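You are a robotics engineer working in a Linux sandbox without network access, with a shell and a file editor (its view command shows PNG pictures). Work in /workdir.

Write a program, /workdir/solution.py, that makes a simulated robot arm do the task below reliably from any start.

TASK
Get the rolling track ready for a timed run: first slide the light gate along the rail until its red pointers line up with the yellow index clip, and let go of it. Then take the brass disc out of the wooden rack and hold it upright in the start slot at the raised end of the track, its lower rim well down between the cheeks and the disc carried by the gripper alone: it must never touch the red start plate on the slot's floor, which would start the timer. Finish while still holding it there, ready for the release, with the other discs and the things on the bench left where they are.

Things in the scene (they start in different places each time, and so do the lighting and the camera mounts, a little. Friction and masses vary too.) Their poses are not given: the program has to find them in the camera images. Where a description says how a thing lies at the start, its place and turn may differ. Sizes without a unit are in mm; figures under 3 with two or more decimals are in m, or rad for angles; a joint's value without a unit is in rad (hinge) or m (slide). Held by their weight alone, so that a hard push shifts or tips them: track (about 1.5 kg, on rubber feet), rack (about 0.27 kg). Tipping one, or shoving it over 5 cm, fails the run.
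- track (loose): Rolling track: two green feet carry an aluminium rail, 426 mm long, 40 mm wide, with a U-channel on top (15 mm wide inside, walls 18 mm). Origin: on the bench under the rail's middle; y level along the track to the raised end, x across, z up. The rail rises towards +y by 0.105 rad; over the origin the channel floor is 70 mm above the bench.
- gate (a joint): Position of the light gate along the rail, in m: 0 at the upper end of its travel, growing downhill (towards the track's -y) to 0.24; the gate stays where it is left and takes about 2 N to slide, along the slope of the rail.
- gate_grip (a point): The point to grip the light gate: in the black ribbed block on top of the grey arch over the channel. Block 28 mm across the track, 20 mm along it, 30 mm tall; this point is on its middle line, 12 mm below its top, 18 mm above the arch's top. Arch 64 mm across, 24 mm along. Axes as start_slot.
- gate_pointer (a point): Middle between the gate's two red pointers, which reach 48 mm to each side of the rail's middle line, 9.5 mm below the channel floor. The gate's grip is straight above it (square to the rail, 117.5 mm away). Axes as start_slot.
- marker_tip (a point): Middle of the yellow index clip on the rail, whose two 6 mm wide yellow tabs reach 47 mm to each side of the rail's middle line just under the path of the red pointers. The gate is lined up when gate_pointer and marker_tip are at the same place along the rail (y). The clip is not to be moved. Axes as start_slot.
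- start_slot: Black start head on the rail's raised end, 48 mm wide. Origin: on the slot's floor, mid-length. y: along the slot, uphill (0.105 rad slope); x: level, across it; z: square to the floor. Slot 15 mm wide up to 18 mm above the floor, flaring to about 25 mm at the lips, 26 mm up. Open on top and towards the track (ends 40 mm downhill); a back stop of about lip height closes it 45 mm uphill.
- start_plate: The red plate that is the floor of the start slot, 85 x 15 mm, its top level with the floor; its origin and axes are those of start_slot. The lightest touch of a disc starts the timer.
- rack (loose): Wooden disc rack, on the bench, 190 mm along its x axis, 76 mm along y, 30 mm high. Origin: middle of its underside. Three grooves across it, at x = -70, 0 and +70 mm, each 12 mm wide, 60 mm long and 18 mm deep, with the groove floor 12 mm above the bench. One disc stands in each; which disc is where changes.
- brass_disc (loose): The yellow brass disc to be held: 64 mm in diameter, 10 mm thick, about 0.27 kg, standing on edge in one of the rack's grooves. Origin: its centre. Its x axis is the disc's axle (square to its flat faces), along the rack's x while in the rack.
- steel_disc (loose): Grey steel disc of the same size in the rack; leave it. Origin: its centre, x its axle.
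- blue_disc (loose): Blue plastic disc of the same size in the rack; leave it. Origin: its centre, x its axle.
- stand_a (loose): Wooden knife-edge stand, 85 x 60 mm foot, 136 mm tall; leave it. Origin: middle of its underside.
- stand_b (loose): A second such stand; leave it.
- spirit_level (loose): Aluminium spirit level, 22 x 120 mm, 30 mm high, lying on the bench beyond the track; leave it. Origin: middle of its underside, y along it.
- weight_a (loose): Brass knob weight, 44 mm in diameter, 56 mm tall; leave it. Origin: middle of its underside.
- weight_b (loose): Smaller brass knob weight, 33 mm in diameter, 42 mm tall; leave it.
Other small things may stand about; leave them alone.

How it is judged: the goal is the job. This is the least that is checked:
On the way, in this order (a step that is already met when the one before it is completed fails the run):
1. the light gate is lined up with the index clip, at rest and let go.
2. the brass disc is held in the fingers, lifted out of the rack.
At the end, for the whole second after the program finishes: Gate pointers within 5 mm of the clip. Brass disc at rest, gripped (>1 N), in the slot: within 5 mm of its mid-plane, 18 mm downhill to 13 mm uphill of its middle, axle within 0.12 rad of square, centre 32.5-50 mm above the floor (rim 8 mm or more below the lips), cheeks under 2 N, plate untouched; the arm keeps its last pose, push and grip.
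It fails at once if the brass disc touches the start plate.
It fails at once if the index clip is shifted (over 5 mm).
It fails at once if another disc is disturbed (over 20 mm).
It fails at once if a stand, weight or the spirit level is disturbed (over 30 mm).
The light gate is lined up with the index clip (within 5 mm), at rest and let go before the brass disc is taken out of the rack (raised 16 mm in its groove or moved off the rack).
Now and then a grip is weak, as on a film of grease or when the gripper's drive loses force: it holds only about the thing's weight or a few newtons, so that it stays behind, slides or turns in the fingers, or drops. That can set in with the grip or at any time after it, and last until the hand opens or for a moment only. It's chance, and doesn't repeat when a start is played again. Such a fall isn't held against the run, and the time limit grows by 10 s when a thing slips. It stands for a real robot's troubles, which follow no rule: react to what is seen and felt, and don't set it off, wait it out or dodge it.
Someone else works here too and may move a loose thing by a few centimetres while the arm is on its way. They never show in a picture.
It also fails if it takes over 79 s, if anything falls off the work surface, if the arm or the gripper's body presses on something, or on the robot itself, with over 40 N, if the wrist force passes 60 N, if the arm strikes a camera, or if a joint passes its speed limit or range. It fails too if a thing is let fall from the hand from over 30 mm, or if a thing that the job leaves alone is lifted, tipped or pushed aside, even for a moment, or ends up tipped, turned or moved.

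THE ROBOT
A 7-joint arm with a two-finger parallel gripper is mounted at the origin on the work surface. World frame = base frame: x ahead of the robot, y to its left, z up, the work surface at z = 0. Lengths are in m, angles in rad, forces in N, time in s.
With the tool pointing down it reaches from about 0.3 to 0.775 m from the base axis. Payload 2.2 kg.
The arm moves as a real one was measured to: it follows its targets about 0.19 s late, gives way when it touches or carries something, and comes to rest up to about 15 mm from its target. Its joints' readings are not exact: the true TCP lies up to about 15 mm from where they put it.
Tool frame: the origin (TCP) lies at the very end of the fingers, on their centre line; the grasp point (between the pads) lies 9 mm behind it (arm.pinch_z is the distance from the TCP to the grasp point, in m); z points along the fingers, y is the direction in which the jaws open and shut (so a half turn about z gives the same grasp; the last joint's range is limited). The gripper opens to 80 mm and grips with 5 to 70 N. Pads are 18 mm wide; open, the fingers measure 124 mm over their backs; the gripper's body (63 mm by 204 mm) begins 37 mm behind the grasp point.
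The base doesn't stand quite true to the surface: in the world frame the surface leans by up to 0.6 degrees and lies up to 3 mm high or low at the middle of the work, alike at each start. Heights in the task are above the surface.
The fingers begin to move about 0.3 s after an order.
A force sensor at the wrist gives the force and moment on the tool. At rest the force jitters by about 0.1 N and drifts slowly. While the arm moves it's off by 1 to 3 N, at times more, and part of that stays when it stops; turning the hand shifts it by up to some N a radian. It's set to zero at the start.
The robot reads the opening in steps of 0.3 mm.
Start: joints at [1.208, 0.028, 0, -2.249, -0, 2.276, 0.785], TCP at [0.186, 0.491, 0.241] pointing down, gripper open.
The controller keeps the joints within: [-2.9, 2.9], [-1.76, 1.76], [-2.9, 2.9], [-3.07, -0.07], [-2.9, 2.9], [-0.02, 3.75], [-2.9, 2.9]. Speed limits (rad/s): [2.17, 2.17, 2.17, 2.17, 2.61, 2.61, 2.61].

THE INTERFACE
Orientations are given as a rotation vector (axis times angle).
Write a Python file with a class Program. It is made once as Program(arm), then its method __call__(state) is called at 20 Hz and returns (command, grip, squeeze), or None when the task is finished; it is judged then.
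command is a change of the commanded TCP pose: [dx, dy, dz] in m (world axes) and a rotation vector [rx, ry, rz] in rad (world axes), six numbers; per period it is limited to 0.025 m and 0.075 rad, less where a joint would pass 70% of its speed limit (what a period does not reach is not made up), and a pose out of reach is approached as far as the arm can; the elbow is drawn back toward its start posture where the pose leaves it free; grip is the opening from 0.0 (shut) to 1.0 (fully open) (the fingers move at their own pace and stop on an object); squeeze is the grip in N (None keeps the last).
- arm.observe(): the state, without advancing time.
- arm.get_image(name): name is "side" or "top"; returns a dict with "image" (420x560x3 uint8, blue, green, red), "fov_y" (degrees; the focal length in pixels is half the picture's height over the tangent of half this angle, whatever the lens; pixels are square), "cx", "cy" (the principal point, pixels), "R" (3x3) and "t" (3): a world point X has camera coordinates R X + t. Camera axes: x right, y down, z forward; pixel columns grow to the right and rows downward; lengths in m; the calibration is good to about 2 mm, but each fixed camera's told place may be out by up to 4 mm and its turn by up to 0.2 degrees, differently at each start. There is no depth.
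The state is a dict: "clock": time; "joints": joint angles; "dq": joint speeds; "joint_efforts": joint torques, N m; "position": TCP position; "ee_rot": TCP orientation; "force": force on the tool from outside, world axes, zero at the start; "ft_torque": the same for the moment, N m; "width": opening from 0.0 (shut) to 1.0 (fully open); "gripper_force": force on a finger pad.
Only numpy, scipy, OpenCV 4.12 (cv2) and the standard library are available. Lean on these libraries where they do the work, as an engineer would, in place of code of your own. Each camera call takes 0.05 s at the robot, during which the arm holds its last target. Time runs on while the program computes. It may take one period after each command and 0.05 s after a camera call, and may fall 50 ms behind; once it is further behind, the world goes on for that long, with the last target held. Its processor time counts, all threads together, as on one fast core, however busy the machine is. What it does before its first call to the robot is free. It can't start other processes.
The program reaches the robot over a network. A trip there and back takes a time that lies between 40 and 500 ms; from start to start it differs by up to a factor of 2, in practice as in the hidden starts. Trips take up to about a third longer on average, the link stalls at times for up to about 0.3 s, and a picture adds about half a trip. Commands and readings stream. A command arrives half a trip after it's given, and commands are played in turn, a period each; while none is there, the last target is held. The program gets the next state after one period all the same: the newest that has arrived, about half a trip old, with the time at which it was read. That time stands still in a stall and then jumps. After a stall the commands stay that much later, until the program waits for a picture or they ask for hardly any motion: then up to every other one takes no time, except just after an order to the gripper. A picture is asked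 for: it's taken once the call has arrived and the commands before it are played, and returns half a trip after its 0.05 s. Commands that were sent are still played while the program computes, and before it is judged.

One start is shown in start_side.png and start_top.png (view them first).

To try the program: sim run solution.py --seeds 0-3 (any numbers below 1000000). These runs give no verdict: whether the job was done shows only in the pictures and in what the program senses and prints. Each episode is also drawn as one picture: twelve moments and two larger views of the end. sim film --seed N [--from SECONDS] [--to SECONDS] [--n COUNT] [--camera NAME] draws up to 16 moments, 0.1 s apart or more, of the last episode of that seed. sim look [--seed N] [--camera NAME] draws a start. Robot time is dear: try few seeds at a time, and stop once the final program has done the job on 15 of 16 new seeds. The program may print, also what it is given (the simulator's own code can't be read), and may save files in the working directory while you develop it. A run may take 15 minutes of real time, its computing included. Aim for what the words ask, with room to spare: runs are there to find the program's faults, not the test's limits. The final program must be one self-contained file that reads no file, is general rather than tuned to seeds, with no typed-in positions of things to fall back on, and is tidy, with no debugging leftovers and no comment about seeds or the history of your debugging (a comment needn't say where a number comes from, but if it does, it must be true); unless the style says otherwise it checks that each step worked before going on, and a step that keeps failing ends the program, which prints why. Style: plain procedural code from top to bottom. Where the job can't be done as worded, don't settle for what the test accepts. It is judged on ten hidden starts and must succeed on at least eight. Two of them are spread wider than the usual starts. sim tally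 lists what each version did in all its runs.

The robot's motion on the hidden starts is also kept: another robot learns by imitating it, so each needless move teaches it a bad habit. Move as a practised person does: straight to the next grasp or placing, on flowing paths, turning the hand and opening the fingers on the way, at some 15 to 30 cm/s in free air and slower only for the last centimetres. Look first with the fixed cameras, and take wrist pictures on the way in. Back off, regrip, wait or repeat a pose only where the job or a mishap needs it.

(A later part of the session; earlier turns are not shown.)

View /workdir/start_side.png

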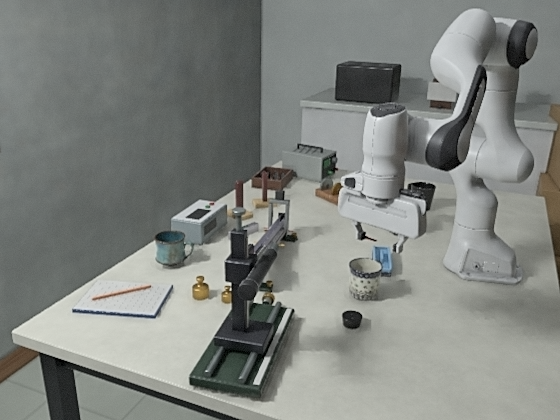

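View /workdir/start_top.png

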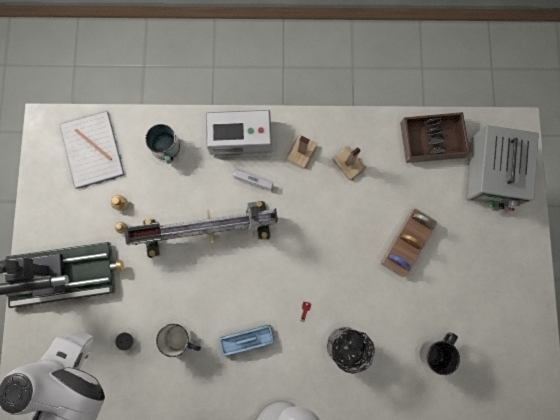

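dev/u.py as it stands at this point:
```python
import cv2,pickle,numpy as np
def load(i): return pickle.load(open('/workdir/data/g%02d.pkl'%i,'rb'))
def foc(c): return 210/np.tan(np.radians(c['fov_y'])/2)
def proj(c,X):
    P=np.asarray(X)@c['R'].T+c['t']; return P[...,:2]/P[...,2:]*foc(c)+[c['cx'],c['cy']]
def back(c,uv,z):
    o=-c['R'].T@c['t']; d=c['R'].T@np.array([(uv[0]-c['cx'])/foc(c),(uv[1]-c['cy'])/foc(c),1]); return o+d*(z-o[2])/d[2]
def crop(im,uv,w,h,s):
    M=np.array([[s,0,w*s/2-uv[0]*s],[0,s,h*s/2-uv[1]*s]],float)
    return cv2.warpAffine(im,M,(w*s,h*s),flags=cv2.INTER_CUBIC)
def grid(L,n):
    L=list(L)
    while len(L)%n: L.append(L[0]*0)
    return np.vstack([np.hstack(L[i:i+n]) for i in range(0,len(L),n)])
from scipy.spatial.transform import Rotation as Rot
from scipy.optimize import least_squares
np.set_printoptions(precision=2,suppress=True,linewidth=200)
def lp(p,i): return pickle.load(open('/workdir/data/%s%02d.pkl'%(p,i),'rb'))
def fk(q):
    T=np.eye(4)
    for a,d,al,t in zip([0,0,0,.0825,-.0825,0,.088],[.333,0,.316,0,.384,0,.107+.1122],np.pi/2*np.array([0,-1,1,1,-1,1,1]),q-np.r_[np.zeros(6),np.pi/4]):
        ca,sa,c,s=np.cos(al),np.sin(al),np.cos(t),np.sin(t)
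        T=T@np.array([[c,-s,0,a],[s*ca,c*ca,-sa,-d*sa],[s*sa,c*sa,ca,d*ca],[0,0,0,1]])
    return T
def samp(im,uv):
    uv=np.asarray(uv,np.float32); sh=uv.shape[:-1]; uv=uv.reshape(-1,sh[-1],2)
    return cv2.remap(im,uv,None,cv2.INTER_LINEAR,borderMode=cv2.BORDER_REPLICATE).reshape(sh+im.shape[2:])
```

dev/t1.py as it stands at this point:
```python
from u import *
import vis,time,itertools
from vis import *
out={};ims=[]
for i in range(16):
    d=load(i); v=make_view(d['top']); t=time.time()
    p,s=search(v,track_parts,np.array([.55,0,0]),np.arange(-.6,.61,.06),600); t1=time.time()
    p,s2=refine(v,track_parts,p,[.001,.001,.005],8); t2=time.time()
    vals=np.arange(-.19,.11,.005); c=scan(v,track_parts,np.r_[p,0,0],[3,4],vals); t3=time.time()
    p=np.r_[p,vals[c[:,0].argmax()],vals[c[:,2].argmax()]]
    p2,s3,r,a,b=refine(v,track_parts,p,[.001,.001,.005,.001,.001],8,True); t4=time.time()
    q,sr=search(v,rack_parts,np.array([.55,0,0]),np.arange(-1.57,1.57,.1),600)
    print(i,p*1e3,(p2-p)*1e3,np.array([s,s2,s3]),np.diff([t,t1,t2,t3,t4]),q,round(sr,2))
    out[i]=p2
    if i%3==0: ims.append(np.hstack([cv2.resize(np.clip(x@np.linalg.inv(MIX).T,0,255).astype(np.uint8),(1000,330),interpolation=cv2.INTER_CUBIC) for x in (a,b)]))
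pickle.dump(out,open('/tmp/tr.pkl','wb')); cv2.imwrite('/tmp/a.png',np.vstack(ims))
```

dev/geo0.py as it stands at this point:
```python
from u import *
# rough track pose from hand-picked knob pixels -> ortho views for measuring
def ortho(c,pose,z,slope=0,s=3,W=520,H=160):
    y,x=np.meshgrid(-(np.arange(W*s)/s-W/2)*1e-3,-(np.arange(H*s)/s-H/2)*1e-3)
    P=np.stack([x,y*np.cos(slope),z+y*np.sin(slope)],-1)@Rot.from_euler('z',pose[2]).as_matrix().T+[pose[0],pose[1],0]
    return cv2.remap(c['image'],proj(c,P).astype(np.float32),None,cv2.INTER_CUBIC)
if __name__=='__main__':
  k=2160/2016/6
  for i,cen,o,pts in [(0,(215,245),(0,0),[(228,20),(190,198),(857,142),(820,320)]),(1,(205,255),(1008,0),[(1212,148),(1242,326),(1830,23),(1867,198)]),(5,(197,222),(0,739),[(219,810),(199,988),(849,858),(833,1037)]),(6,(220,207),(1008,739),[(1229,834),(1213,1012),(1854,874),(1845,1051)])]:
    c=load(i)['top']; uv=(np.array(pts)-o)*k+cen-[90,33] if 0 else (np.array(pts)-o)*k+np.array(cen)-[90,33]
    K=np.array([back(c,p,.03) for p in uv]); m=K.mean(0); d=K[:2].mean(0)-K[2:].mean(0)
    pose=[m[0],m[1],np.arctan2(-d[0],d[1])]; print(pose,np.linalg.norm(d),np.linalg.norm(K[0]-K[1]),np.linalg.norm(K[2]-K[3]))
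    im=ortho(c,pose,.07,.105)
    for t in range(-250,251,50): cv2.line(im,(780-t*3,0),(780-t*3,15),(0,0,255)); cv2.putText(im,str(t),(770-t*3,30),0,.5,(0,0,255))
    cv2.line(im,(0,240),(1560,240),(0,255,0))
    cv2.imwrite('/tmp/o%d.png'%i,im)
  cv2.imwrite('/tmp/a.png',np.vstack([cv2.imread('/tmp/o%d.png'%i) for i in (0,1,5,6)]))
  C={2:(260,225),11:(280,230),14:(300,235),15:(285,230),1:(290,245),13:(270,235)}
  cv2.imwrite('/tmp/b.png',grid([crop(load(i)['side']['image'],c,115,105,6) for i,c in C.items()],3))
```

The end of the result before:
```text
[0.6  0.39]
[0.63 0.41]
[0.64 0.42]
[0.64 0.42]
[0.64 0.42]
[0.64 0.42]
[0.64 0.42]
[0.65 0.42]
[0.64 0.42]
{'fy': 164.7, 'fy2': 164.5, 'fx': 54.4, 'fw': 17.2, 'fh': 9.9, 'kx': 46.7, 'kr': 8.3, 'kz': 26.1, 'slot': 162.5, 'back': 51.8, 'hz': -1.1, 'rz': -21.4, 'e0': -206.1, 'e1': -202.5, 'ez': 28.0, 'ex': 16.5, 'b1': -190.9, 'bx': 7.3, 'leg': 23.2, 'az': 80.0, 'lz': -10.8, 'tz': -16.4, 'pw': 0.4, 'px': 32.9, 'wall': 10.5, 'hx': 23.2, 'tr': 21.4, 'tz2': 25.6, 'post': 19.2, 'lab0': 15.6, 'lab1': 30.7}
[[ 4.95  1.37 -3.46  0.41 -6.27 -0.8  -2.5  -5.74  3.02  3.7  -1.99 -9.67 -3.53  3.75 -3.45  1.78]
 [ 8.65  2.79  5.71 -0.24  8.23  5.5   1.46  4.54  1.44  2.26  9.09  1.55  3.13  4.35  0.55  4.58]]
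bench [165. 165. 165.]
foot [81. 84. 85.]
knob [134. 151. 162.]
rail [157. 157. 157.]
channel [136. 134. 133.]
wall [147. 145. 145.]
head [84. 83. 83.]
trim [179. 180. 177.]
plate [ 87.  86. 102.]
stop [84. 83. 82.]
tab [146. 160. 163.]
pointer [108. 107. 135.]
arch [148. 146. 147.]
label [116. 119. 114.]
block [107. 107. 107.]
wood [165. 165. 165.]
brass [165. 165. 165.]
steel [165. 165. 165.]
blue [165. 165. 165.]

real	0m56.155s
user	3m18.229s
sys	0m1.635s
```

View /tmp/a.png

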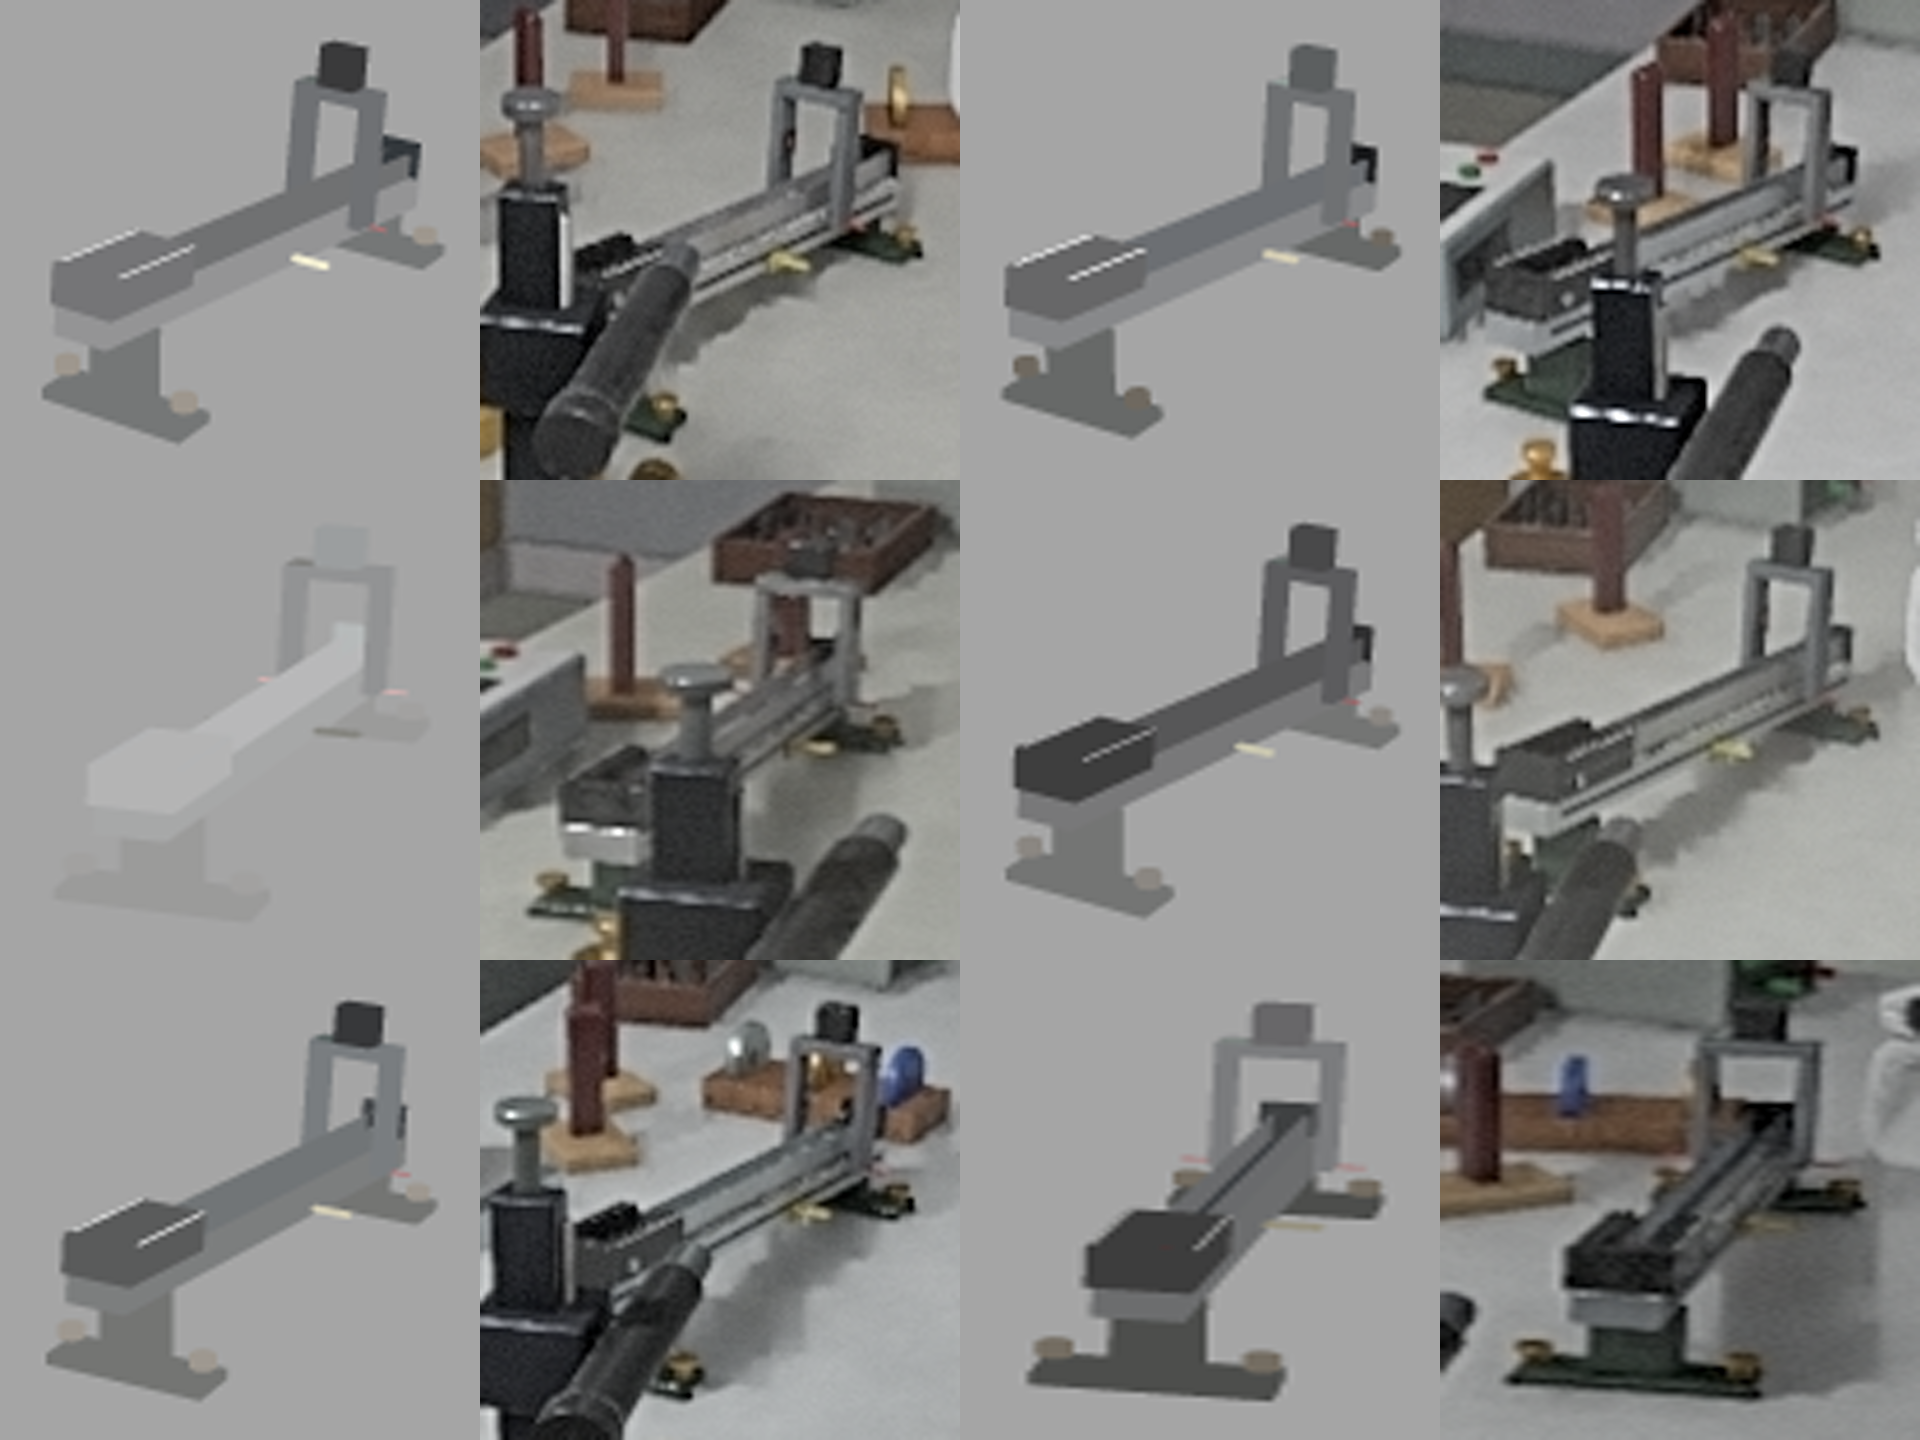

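```bash
cd /workdir; cat > solution.py <<'E'
"""Line the light gate up with the index clip, then hold the brass disc in the start slot."""
import itertools
from types import SimpleNamespace

import cv2
import numpy as np
from scipy.ndimage import convolve1d
from scipy.optimize import least_squares
from scipy.spatial.transform import Rotation

cv2.setNumThreads(1)
MM = 1e-3
PERIOD = 0.05
UP = np.array([0.0, 0.0, 1.0])


class Failure(Exception):
    """A step that cannot be done; its text says why."""


# ---------------------------------------------------------------- shapes
# A model is a list of (material, corners of a convex part), in painting order.
# A track pose is (x, y, yaw, gate, clip), the last two measured along the rail;
# a rack pose is (x, y, yaw).

BENCH = np.array([-0.003, 0.0, 0.0])
SLOPE = Rotation.from_euler("x", 0.105).as_matrix()
SLOT = 162.5
GROOVES = (-0.07, 0.0, 0.07)
RING = [(np.cos(a), np.sin(a)) for a in np.arange(20) * np.pi / 10]
DISC = np.array([(x, 32 * c, 32 * s) for c, s in RING for x in (-5, 5)]) * MM


def box(xs, ys, zs):
    return np.array(list(itertools.product(xs, ys, zs))) * MM


def turn(yaw):
    c, s = np.cos(yaw), np.sin(yaw)
    return np.array([[c, -s, 0], [s, c, 0], [0, 0, 1]])


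def on_bench(pose, points):
    """World places of points given in the frame of a thing that stands on the bench."""
    world = np.asarray(points) @ turn(pose[2]).T + [pose[0], pose[1], BENCH[0]]
    world[..., 2] += world[..., :2] @ BENCH[1:]
    return world


def on_rail(track, points):
    """World places of points given across, along and above the channel floor."""
    return on_bench(track, np.asarray(points) @ SLOPE.T + 0.070 * UP)


def foot_parts(y, top):
    knobs = [("knob", np.array([(x + 8.3 * c, y + 8.3 * s, z) for c, s in RING for z in (18, 26)]) * MM)
             for x in (-46.7, 46.7)]
    return [("foot", box((-54.5, 54.5), (y - 17, y + 17), (2, 10))),
            ("foot", box((-19, 19), (y - 12, y + 12), (10, top)))] + knobs


FEET = foot_parts(164.6, 62) + foot_parts(-164.6, 28)
RAIL = [("stop", box((-16.5, 16.5), (-206, -202.5), (0, 28))),
        ("rail", box((-20, 20), (-202.5, 213), (-21.5, 0))),
        ("wall", box((7.5, 10.5), (-202.5, SLOT - 40), (0, 18))),
        ("channel", box((-7.5, 7.5), (-202.5, SLOT - 40), (0,))),
        ("stop", box((-7.5, 7.5), (-202.5, -191), (0, 18))),
        ("wall", box((-10.5, -7.5), (-202.5, SLOT - 40), (0, 18))),
        ("head", box((-23.2, 23.2), (SLOT - 40, SLOT + 52), (-1, 26))),
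        ("plate", box((-7.5, 7.5), (SLOT - 40, SLOT + 45), (0,))),
        ("head", box((-23.2, -7.5), (SLOT - 40, SLOT + 45), (-1, 18))),
        ("trim", box((21.4, 23.2), (SLOT - 40, SLOT + 45), (26,))),
        ("trim", box((-23.2, -21.4), (SLOT - 40, SLOT + 45), (26,))),
        ("head", box((-23.2, 23.2), (SLOT + 45, SLOT + 52), (-1, 26)))]
TAB = box((20, 47), (-3, 3), (-17, -14))
GATE_SIDE = [("pointer", box((33, 48), (-0.6, 0.6), (-10.5, -8.5))),
             ("arch", box((23, 32), (-12, 12), (-11, 90)))]
GATE_TOP = [("arch", box((-32, 32), (-12, 12), (80, 90))),
            ("label", box((15.5, 30.5), (-9, 9), (90,))),
            ("block", box((-14, 14), (-10, 10), (90, 120)))]


def track_model(track):
    """The track; without gate and clip if the pose leaves them out."""
    parts = RAIL
    if len(track) > 3:
        far = [("tab", TAB + [0, track[4], 0])] + [(m, v + [0, track[3], 0]) for m, v in GATE_SIDE]
        near = [(m, v * [-1, 1, 1]) for m, v in far]
        parts = far + RAIL + near + [(m, v + [0, track[3], 0]) for m, v in GATE_TOP]
    return [(m, on_bench(track, v)) for m, v in FEET] + [(m, on_rail(track, v)) for m, v in parts]


def rack_model(rack, discs=()):
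    """The rack, with the named discs standing in its grooves."""
    parts = [("wood", box((-95, 95), (-38, 38), (0, 30)))]
    for material, x in zip(discs, GROOVES):
        if material:
            parts.append((material, np.maximum(DISC + [x, 0, 0.044], [-1, -1, 0.030])))
    return [(m, on_bench(rack, v)) for m, v in parts]


def arm_frames(joints):
    """The frames of the seven joints and of the tool, from the arm's link dimensions."""
    frame, frames = np.eye(4), []
    for a, d, twist, q in zip((0, 0, 0, 0.0825, -0.0825, 0, 0.088, 0),
                              (0.333, 0, 0.316, 0, 0.384, 0, 0, 0.2192),
                              np.pi / 2 * np.array([0, -1, 1, 1, -1, 1, 1, 0]),
                              np.r_[joints, -np.pi / 4]):
        ct, st, c, s = np.cos(twist), np.sin(twist), np.cos(q), np.sin(q)
        frame = frame @ [[c, -s, 0, a], [s * ct, c * ct, -st, -d * st], [s * st, c * st, ct, d * ct], [0, 0, 0, 1]]
        frames.append(frame)
    return frames


# ---------------------------------------------------------------- pictures
# Things are found by drawing their models and comparing the drawing with the picture,
# in brightness, redness and yellowness, with slow changes such as shadows filtered out.

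PAINT = dict(bench=(165, 165, 165), foot=(55, 62, 56), knob=(85, 135, 170), rail=(152, 152, 152),
             channel=(128, 126, 125), wall=(145, 143, 143), head=(65, 65, 65), trim=(170, 170, 170),
             plate=(55, 52, 95), stop=(60, 60, 60), tab=(95, 160, 172), pointer=(70, 65, 160),
             arch=(135, 133, 133), label=(100, 112, 96), block=(80, 80, 80), wood=(72, 95, 130),
             brass=(60, 125, 155), steel=(140, 138, 138), blue=(165, 100, 85))
MATERIALS = list(PAINT)
CHANNELS = np.float32([[0.114, 0.587, 0.299], [0, -2, 2], [-1.6, 1, 0.6]])
COLOURS = np.float32(list(PAINT.values())) @ CHANNELS.T
COLOURS -= COLOURS[0]
FINE = 4  # drawing samples per pixel, each way


def make_view(shot, joints):
    """A picture with its camera, and which of its pixels the arm leaves clear."""
    image = shot["image"]
    view = SimpleNamespace(image=cv2.transform(np.float32(image), CHANNELS), R=shot["R"], t=shot["t"],
                           focal=len(image) / 2 / np.tan(np.radians(shot["fov_y"]) / 2),
                           centre=np.array([shot["cx"], shot["cy"]]), clear=np.ones(image.shape[:2], np.uint8))
    frames = arm_frames(joints)
    view.tool = frames[7]
    for i, a, j, b, radius in ((1, (0, 0, 0), 2, (0, 0, 0), 0.09), (3, (0, 0, -0.06), 3, (0, 0, 0.06), 0.08),
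                               (3, (0, 0, 0), 4, (0, 0, -0.2), 0.075), (4, (0, 0.04, -0.2), 4, (0, 0.08, 0), 0.06),
                               (4, (0, 0.08, 0), 4, (0, 0, 0), 0.063), (5, (0, 0, 0), 6, (0, 0, 0), 0.063),
                               (7, (0, 0, -0.27), 7, (0, 0, -0.12), 0.056),
                               (7, (0, -0.075, -0.08), 7, (0, 0.075, -0.08), 0.05),
                               (7, (0, -0.035, -0.02), 7, (0, 0.035, -0.02), 0.03)):
        ends = np.array([frames[i] @ [*a, 1], frames[j] @ [*b, 1]])[:, :3]
        depth = (ends @ view.R[2] + view.t[2]).min()
        cv2.line(view.clear, *np.int32(project(view, ends)).tolist(), 0, int(2 * radius * view.focal / depth) + 4)
    return view


def project(view, points):
    seen = points @ view.R.T + view.t
    return seen[..., :2] / seen[..., 2:] * view.focal + view.centre


def unproject(view, pixel, z):
    """The point at height z that a pixel shows."""
    eye = -view.R.T @ view.t
    ray = view.R.T @ np.r_[(pixel - view.centre) / view.focal, 1]
    return eye + ray * (z - eye[2]) / ray[2]


def window(view, parts, margin):
    """Corners of the part of the picture that holds a model."""
    pixels = project(view, np.vstack([v for _, v in parts]))
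    size = np.array(view.clear.shape[::-1])
    low = np.clip(pixels.min(0) - margin, 0, size - 4).astype(int)
    return low, np.clip(pixels.max(0) + margin + 1, low + 4, size).astype(int)


def cut(image, low, high):
    return image[low[1]:high[1], low[0]:high[0]]


def draw(view, parts, low, high):
    """The material at each sample of a window."""
    labels = np.zeros((high - low)[::-1] * FINE, np.uint8)
    for material, corners in parts:
        outline = np.rint(((project(view, corners) - low + 0.5) * FINE - 0.5) * 16).astype(np.int32)
        cv2.fillConvexPoly(labels, cv2.convexHull(outline), MATERIALS.index(material), cv2.LINE_8, 4)
    return labels


def shrink(image, factor=FINE):
    return cv2.resize(image, None, fx=1 / factor, fy=1 / factor, interpolation=cv2.INTER_AREA)


def paint(labels, colours):
    table = np.zeros((3, 256), np.float32)
    table[:, :len(colours)] = colours.T
    return cv2.merge([shrink(cv2.LUT(labels, row)) for row in table])


def detail(image, blur):
    return cv2.GaussianBlur(image, (0, 0), blur) - cv2.GaussianBlur(image, (0, 0), 3 * blur)


def match(view, parts, margin, weights=(1, 1, 1), scale=1):
    """Slide the drawing of a model over the picture: best pixel shift, and its correlation."""
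    low, high = window(view, parts, margin + 5)
    a, b = window(view, parts, 5)
    seen = detail(shrink(cut(view.image, low, high), scale), 0.9) * np.float32(weights)
    drawn = detail(shrink(paint(draw(view, parts, a, b), COLOURS), scale), 0.9) * np.float32(weights)
    clear = shrink(np.float32(cut(view.clear, low, high)), scale)
    seen *= clear[..., None]
    power = (drawn ** 2).sum(2)
    correlate = lambda image, template: cv2.matchTemplate(image, template, cv2.TM_CCORR)
    scores = sum(map(correlate, cv2.split(seen), cv2.split(drawn)))
    scores /= np.sqrt((correlate((seen ** 2).sum(2), np.float32(power > 2)) + 0.1 * power.sum())
                      * (correlate(clear, power) + 0.1 * power.sum()))
    _, score, _, at = cv2.minMaxLoc(scores)
    return low + scale * np.array(at) - a, score


def search(view, model, pose, yaws, margin, weights=(1, 1, 1)):
    """Rough pose of a thing on the bench, within margin pixels of a pose."""
    poses = [np.r_[pose[:2], yaw, pose[3:]] for yaw in yaws]
    found = [match(view, model(p), margin, weights, 2) for p in poses]
    best = np.argmax([score for _, score in found])
    middle = np.r_[pose[:2], 0.04]
    poses[best][:2] = unproject(view, project(view, middle) + found[best][0], middle[2])[:2]
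    return poses[best]


def likeness(view, models, weights=(1, 1, 1)):
    """How well each of several models, which cover about the same place, explains the picture."""
    low, high = window(view, models[0], 8)
    seen = detail(cut(view.image, low, high), 1.1) * np.float32(weights)
    clear = cut(view.clear, low, high) > 0
    drawn = [(detail(paint(draw(view, parts, low, high), COLOURS), 1.1) * np.float32(weights))[clear] for parts in models]
    return np.array([(d * seen[clear]).sum() / (np.linalg.norm(d) + 1) for d in drawn])


def refine(view, model, pose, steps, rounds=6):
    """Fit a pose to a fraction of a pixel, and the materials' colours with it.

    steps holds a small change for each number of the pose; those with a zero stay as they are.
    Returns the pose and the correlation of drawing and picture.
    """
    pose = np.array(pose, float)
    steps = np.diag(steps)[np.flatnonzero(steps)]
    low, high = window(view, model(pose), 9)
    seen = detail(cut(view.image, low, high), 0.9)
    for count in range(rounds):
        labels = draw(view, model(pose), low, high)
        if count % 3 == 0:
            near = cv2.dilate(labels, np.ones((4 * FINE, 4 * FINE)))[::FINE, ::FINE]
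            used = (near > 0) & (cut(view.clear, low, high) > 0)
            if used.sum() < 40:
                return pose, 0.0
            shown = np.flatnonzero(np.bincount(labels.ravel()))[1:]
            cover = np.stack([detail(shrink(np.float32(labels == i)), 0.9)[used] for i in shown], 1)
            colours = COLOURS.copy()
            colours[shown] += np.linalg.solve(cover.T @ cover + 0.3 * np.eye(len(shown)),
                                              cover.T @ (seen[used] - cover @ COLOURS[shown]))
            drawing = lambda p, c=colours: detail(paint(draw(view, model(p), low, high), c), 0.9)[used].ravel()
            slopes = np.stack([drawing(pose + step) - drawing(pose - step) for step in steps], 1) / 2
        misfit = (seen - detail(paint(labels, colours), 0.9))[used].ravel()
        trusted = slopes.T / (1 + (misfit / 8) ** 2)
        change = np.linalg.solve(trusted @ slopes + 30 * np.eye(len(steps)), trusted @ misfit)
        pose += np.clip(1.2 * change, -3, 3) @ steps
        if abs(change).max() < 0.1:
            break
    drawn, seen = drawing(pose, COLOURS), seen[used].ravel()
    return pose, drawn @ seen / (np.linalg.norm(drawn) * np.linalg.norm(seen) + 1)


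TRACK_STEPS = [MM, MM, 0.005, MM, MM]
RACK_STEPS = [MM, MM, 0.012]
COLOURFUL = (0.4, 1, 1)


def find_track(top):
    track = np.r_[unproject(top, top.centre, 0)[:2], 0]
    track = search(top, track_model, track, np.arange(-0.8, 0.81, 0.07), 600)
    track = search(top, track_model, track, track[2] + np.arange(-0.06, 0.061, 0.02), 10)
    track, _ = refine(top, track_model, track, TRACK_STEPS[:3], 3)
    places = np.arange(-0.18, 0.11, 0.006)
    gate = places[likeness(top, [track_model(np.r_[track, y, y]) for y in places], (1, 0.5, 0)).argmax()]
    places = places[abs(places - gate) > 0.02]
    places = places[places > -0.13]
    clip = places[likeness(top, [track_model(np.r_[track, gate, y]) for y in places], (0, 0, 1)).argmax()]
    return refine(top, track_model, np.r_[track, gate, clip], TRACK_STEPS)


def find_rack(top):
    """The rack's pose, and which disc stands in which groove."""
    rack = np.r_[unproject(top, top.centre, 0)[:2], 0]
    striped = lambda pose: rack_model(pose, ["steel"] * 3)
    rack = search(top, striped, rack, np.arange(-1.5, 1.6, 0.13), 600, COLOURFUL)
    rack = search(top, striped, rack, rack[2] + np.arange(-0.1, 0.11, 0.05), 10, COLOURFUL)
    orders = list(itertools.permutations(["brass", "steel", "blue"]))
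    scores = likeness(top, [rack_model(rack, order) for order in orders], (0, 1, 1))
    discs = list(orders[scores.argmax()])
    rack, score = refine(top, lambda pose: rack_model(pose, discs), rack, RACK_STEPS)
    return rack, discs, score, np.sort(scores)[::-1]


CAP_HEIGHT = 0.284
CAP_RADIUS = 0.032


def find_cap(top):
    """How far the dark round cap on the wrist is seen from where the joints put it; None if not found."""
    middle = top.tool[:3, 3] - CAP_HEIGHT * top.tool[:3, 2]
    angles = np.linspace(0, 2 * np.pi, 64, endpoint=False)
    spokes = np.outer(np.cos(angles), top.tool[:3, 0]) + np.outer(np.sin(angles), top.tool[:3, 1])
    ring = lambda radius: project(top, middle + radius * spokes)
    brightness = np.ascontiguousarray(top.image[..., 0])
    sample = lambda pixels: cv2.remap(brightness, np.float32(pixels), None, cv2.INTER_LINEAR)
    shifts = np.array(list(itertools.product(range(-14, 15), repeat=2)))[:, None]
    rise = sample(ring(CAP_RADIUS + 4 * MM) + shifts) - sample(ring(CAP_RADIUS - 4 * MM) + shifts)
    shift = shifts[np.clip(rise, -20, 40).mean(1).argmax(), 0]
    rays = np.stack([ring(CAP_RADIUS + r) for r in np.linspace(-7 * MM, 7 * MM, 29)], 1) + shift
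    rise = cv2.GaussianBlur(np.diff(sample(rays), axis=1), (7, 1), 0)
    edge = ((rays[:, 1:] + rays[:, :-1]) / 2)[np.arange(len(rays)), rise.argmax(1)]
    outward = ring(CAP_RADIUS) - ring(0)
    outward /= np.linalg.norm(outward, axis=1, keepdims=True)
    fit = least_squares(lambda p: ((ring(p[2] * MM) + p[:2] - edge) * outward).sum(1)[rise.max(1) > 3],
                        [*shift, CAP_RADIUS / MM], loss="cauchy", f_scale=0.4)
    if (abs(fit.fun) < 0.8).sum() < 24 or abs(fit.x[2] * MM - CAP_RADIUS) > 2.5 * MM:
        return None
    return unproject(top, project(top, middle) + fit.x[:2], middle[2]) - middle
E
cat > dev/t4.py <<'E'
from u import *
import sys,time; sys.path.insert(0,'/workdir')
import solution as S
from solution import *
old=pickle.load(open('/tmp/tr.pkl','rb')); ims=[]
def outl(c,v,parts,s=5):
    lo,hi=window(v,parts,8); cen=(lo+hi)/2; w,h=(190,80) if len(parts)>6 else (80,80)
    im=crop(c['image'],cen,w,h,s)
    for m,x in parts:
        if m in('wood','brass','tab','block','knob'): cv2.polylines(im,[cv2.convexHull(np.int32((project(v,x)-cen+[w/2,h/2])*s))],True,(0,255,0),1)
    return im
for i in range(16):
    d=load(i); v=make_view(d['top'],d['st']['joints']); t=time.time()
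    p,s=find_track(v); t1=time.time(); r,discs,sr,sc=find_rack(v); t2=time.time()
    print(i,(p-old[i])*1e3,round(s,2),r,discs,round(sr,2),sc[:3].round(),np.diff([t,t1,t2]),find_cap(v))
    ims.append(outl(d['top'],v,rack_model(r,discs)))
cv2.imwrite('/tmp/a.png',grid(ims,4)); ims=[]
for k in (1,3,4,5):
  for n in ('top','side'):
    p=lp('p',0)['pics'][k]; v=make_view(p[n],p['st']['joints']); im=p[n]['image'].copy(); im[v.clear==0,2]//=2; ims.append(im)
cv2.imwrite('/tmp/b.png',grid(ims,4))
E
OMP_NUM_THREADS=1 python3 dev/t4.py
```

View /tmp/a.png

View /tmp/b.png

```text
0 [ 0.27  0.08 -0.17  0.1  -0.55] 0.72 [ 0.44 -0.22  0.37] ['blue', 'steel', 'brass'] 0.66 [495. 409. 401.] [1.66 0.6 ] [0.   0.01 0.  ]
1 [ 0.23  0.18  0.63  0.64 -0.05] 0.63 [ 0.57 -0.28  0.32] ['brass', 'blue', 'steel'] 0.69 [413. 336. 327.] [1.19 0.5 ] [-0.    0.01  0.  ]
2 [ 0.53 -0.1  -0.46 -0.37  1.22] 0.74 [ 0.42 -0.26 -0.26] ['blue', 'brass', 'steel'] 0.63 [416. 342. 322.] [1.39 0.76] [0. 0. 0.]
3 [ 0.47 -0.11  0.37  0.56  1.24] 0.64 [ 0.46 -0.34 -0.45] ['brass', 'blue', 'steel'] 0.64 [331. 278. 243.] [1.61 0.64] [-0.  0.  0.]
4 [ 0.32 -0.1  -0.31 -2.49 -0.88] 0.69 [ 0.49 -0.28 -0.45] ['steel', 'brass', 'blue'] 0.64 [393. 324. 288.] [1.79 0.69] [-0.  0.  0.]
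5 [-0.01  0.18 -1.1  -0.01  0.91] 0.7 [ 0.57 -0.37  0.19] ['brass', 'steel', 'blue'] 0.71 [364. 289. 284.] [1.74 0.72] [0. 0. 0.]
6 [ 0.34  0.04 -0.75  0.45 -0.73] 0.67 [ 0.61 -0.33 -0.46] ['blue', 'brass', 'steel'] 0.7 [337. 295. 246.] [1.39 0.58] [-0.  0.  0.]
7 [ 0.44  0.16 -0.16 -0.09 -0.24] 0.73 [ 0.5  -0.21  0.17] ['brass', 'blue', 'steel'] 0.57 [391. 313. 304.] [1.5 0.6] [-0. -0.  0.]
8 [ 0.35 -0.01 -0.16 -0.23 -0.24] 0.72 [ 0.48 -0.35 -0.11] ['brass', 'blue', 'steel'] 0.64 [343. 274. 274.] [1.53 0.68] [-0.  0.  0.]
9 [ 1.05  0.06  0.51 -2.47 -0.16] 0.64 [ 0.56 -0.35 -0.16] ['blue', 'steel', 'brass'] 0.53 [412. 339. 305.] [1.82 0.69] [0.01 0.   0.  ]
10 [ 0.31  0.1  -0.29 -0.53  0.68] 0.68 [ 0.55 -0.44 -0.15] ['brass', 'blue', 'steel'] 0.66 [418. 336. 322.] [1.87 0.76] [0. 0. 0.]
11 [ 0.47 -0.33  0.54  0.34  2.01] 0.7 [ 0.38 -0.41 -0.16] ['blue', 'steel', 'brass'] 0.62 [451. 368. 354.] [1.81 0.62] [-0.01  0.    0.  ]
12 [-0.67  0.14 -1.74 -0.93 -0.14] 0.68 [ 0.52 -0.24 -0.19] ['brass', 'steel', 'blue'] 0.62 [444. 367. 340.] [1.79 0.68] [0. 0. 0.]
13 [-0.08  0.17 -1.49 -0.2  -0.59] 0.7 [ 0.6  -0.2  -0.11] ['blue', 'brass', 'steel'] 0.54 [318. 257. 245.] [1.5  0.54] [0. 0. 0.]
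14 [ 0.22 -0.02  0.34 -2.12 -0.18] 0.74 [ 0.64 -0.24  0.23] ['brass', 'blue', 'steel'] 0.59 [374. 295. 282.] [1.8  0.68] [-0.01  0.01  0.  ]
15 [ 0.35 -0.12 -0.05 -2.15  1.06] 0.69 [ 0.5  -0.23  0.3 ] ['brass', 'blue', 'steel'] 0.7 [306. 244. 244.] [1.79 0.7 ] [-0.  0.  0.]
```

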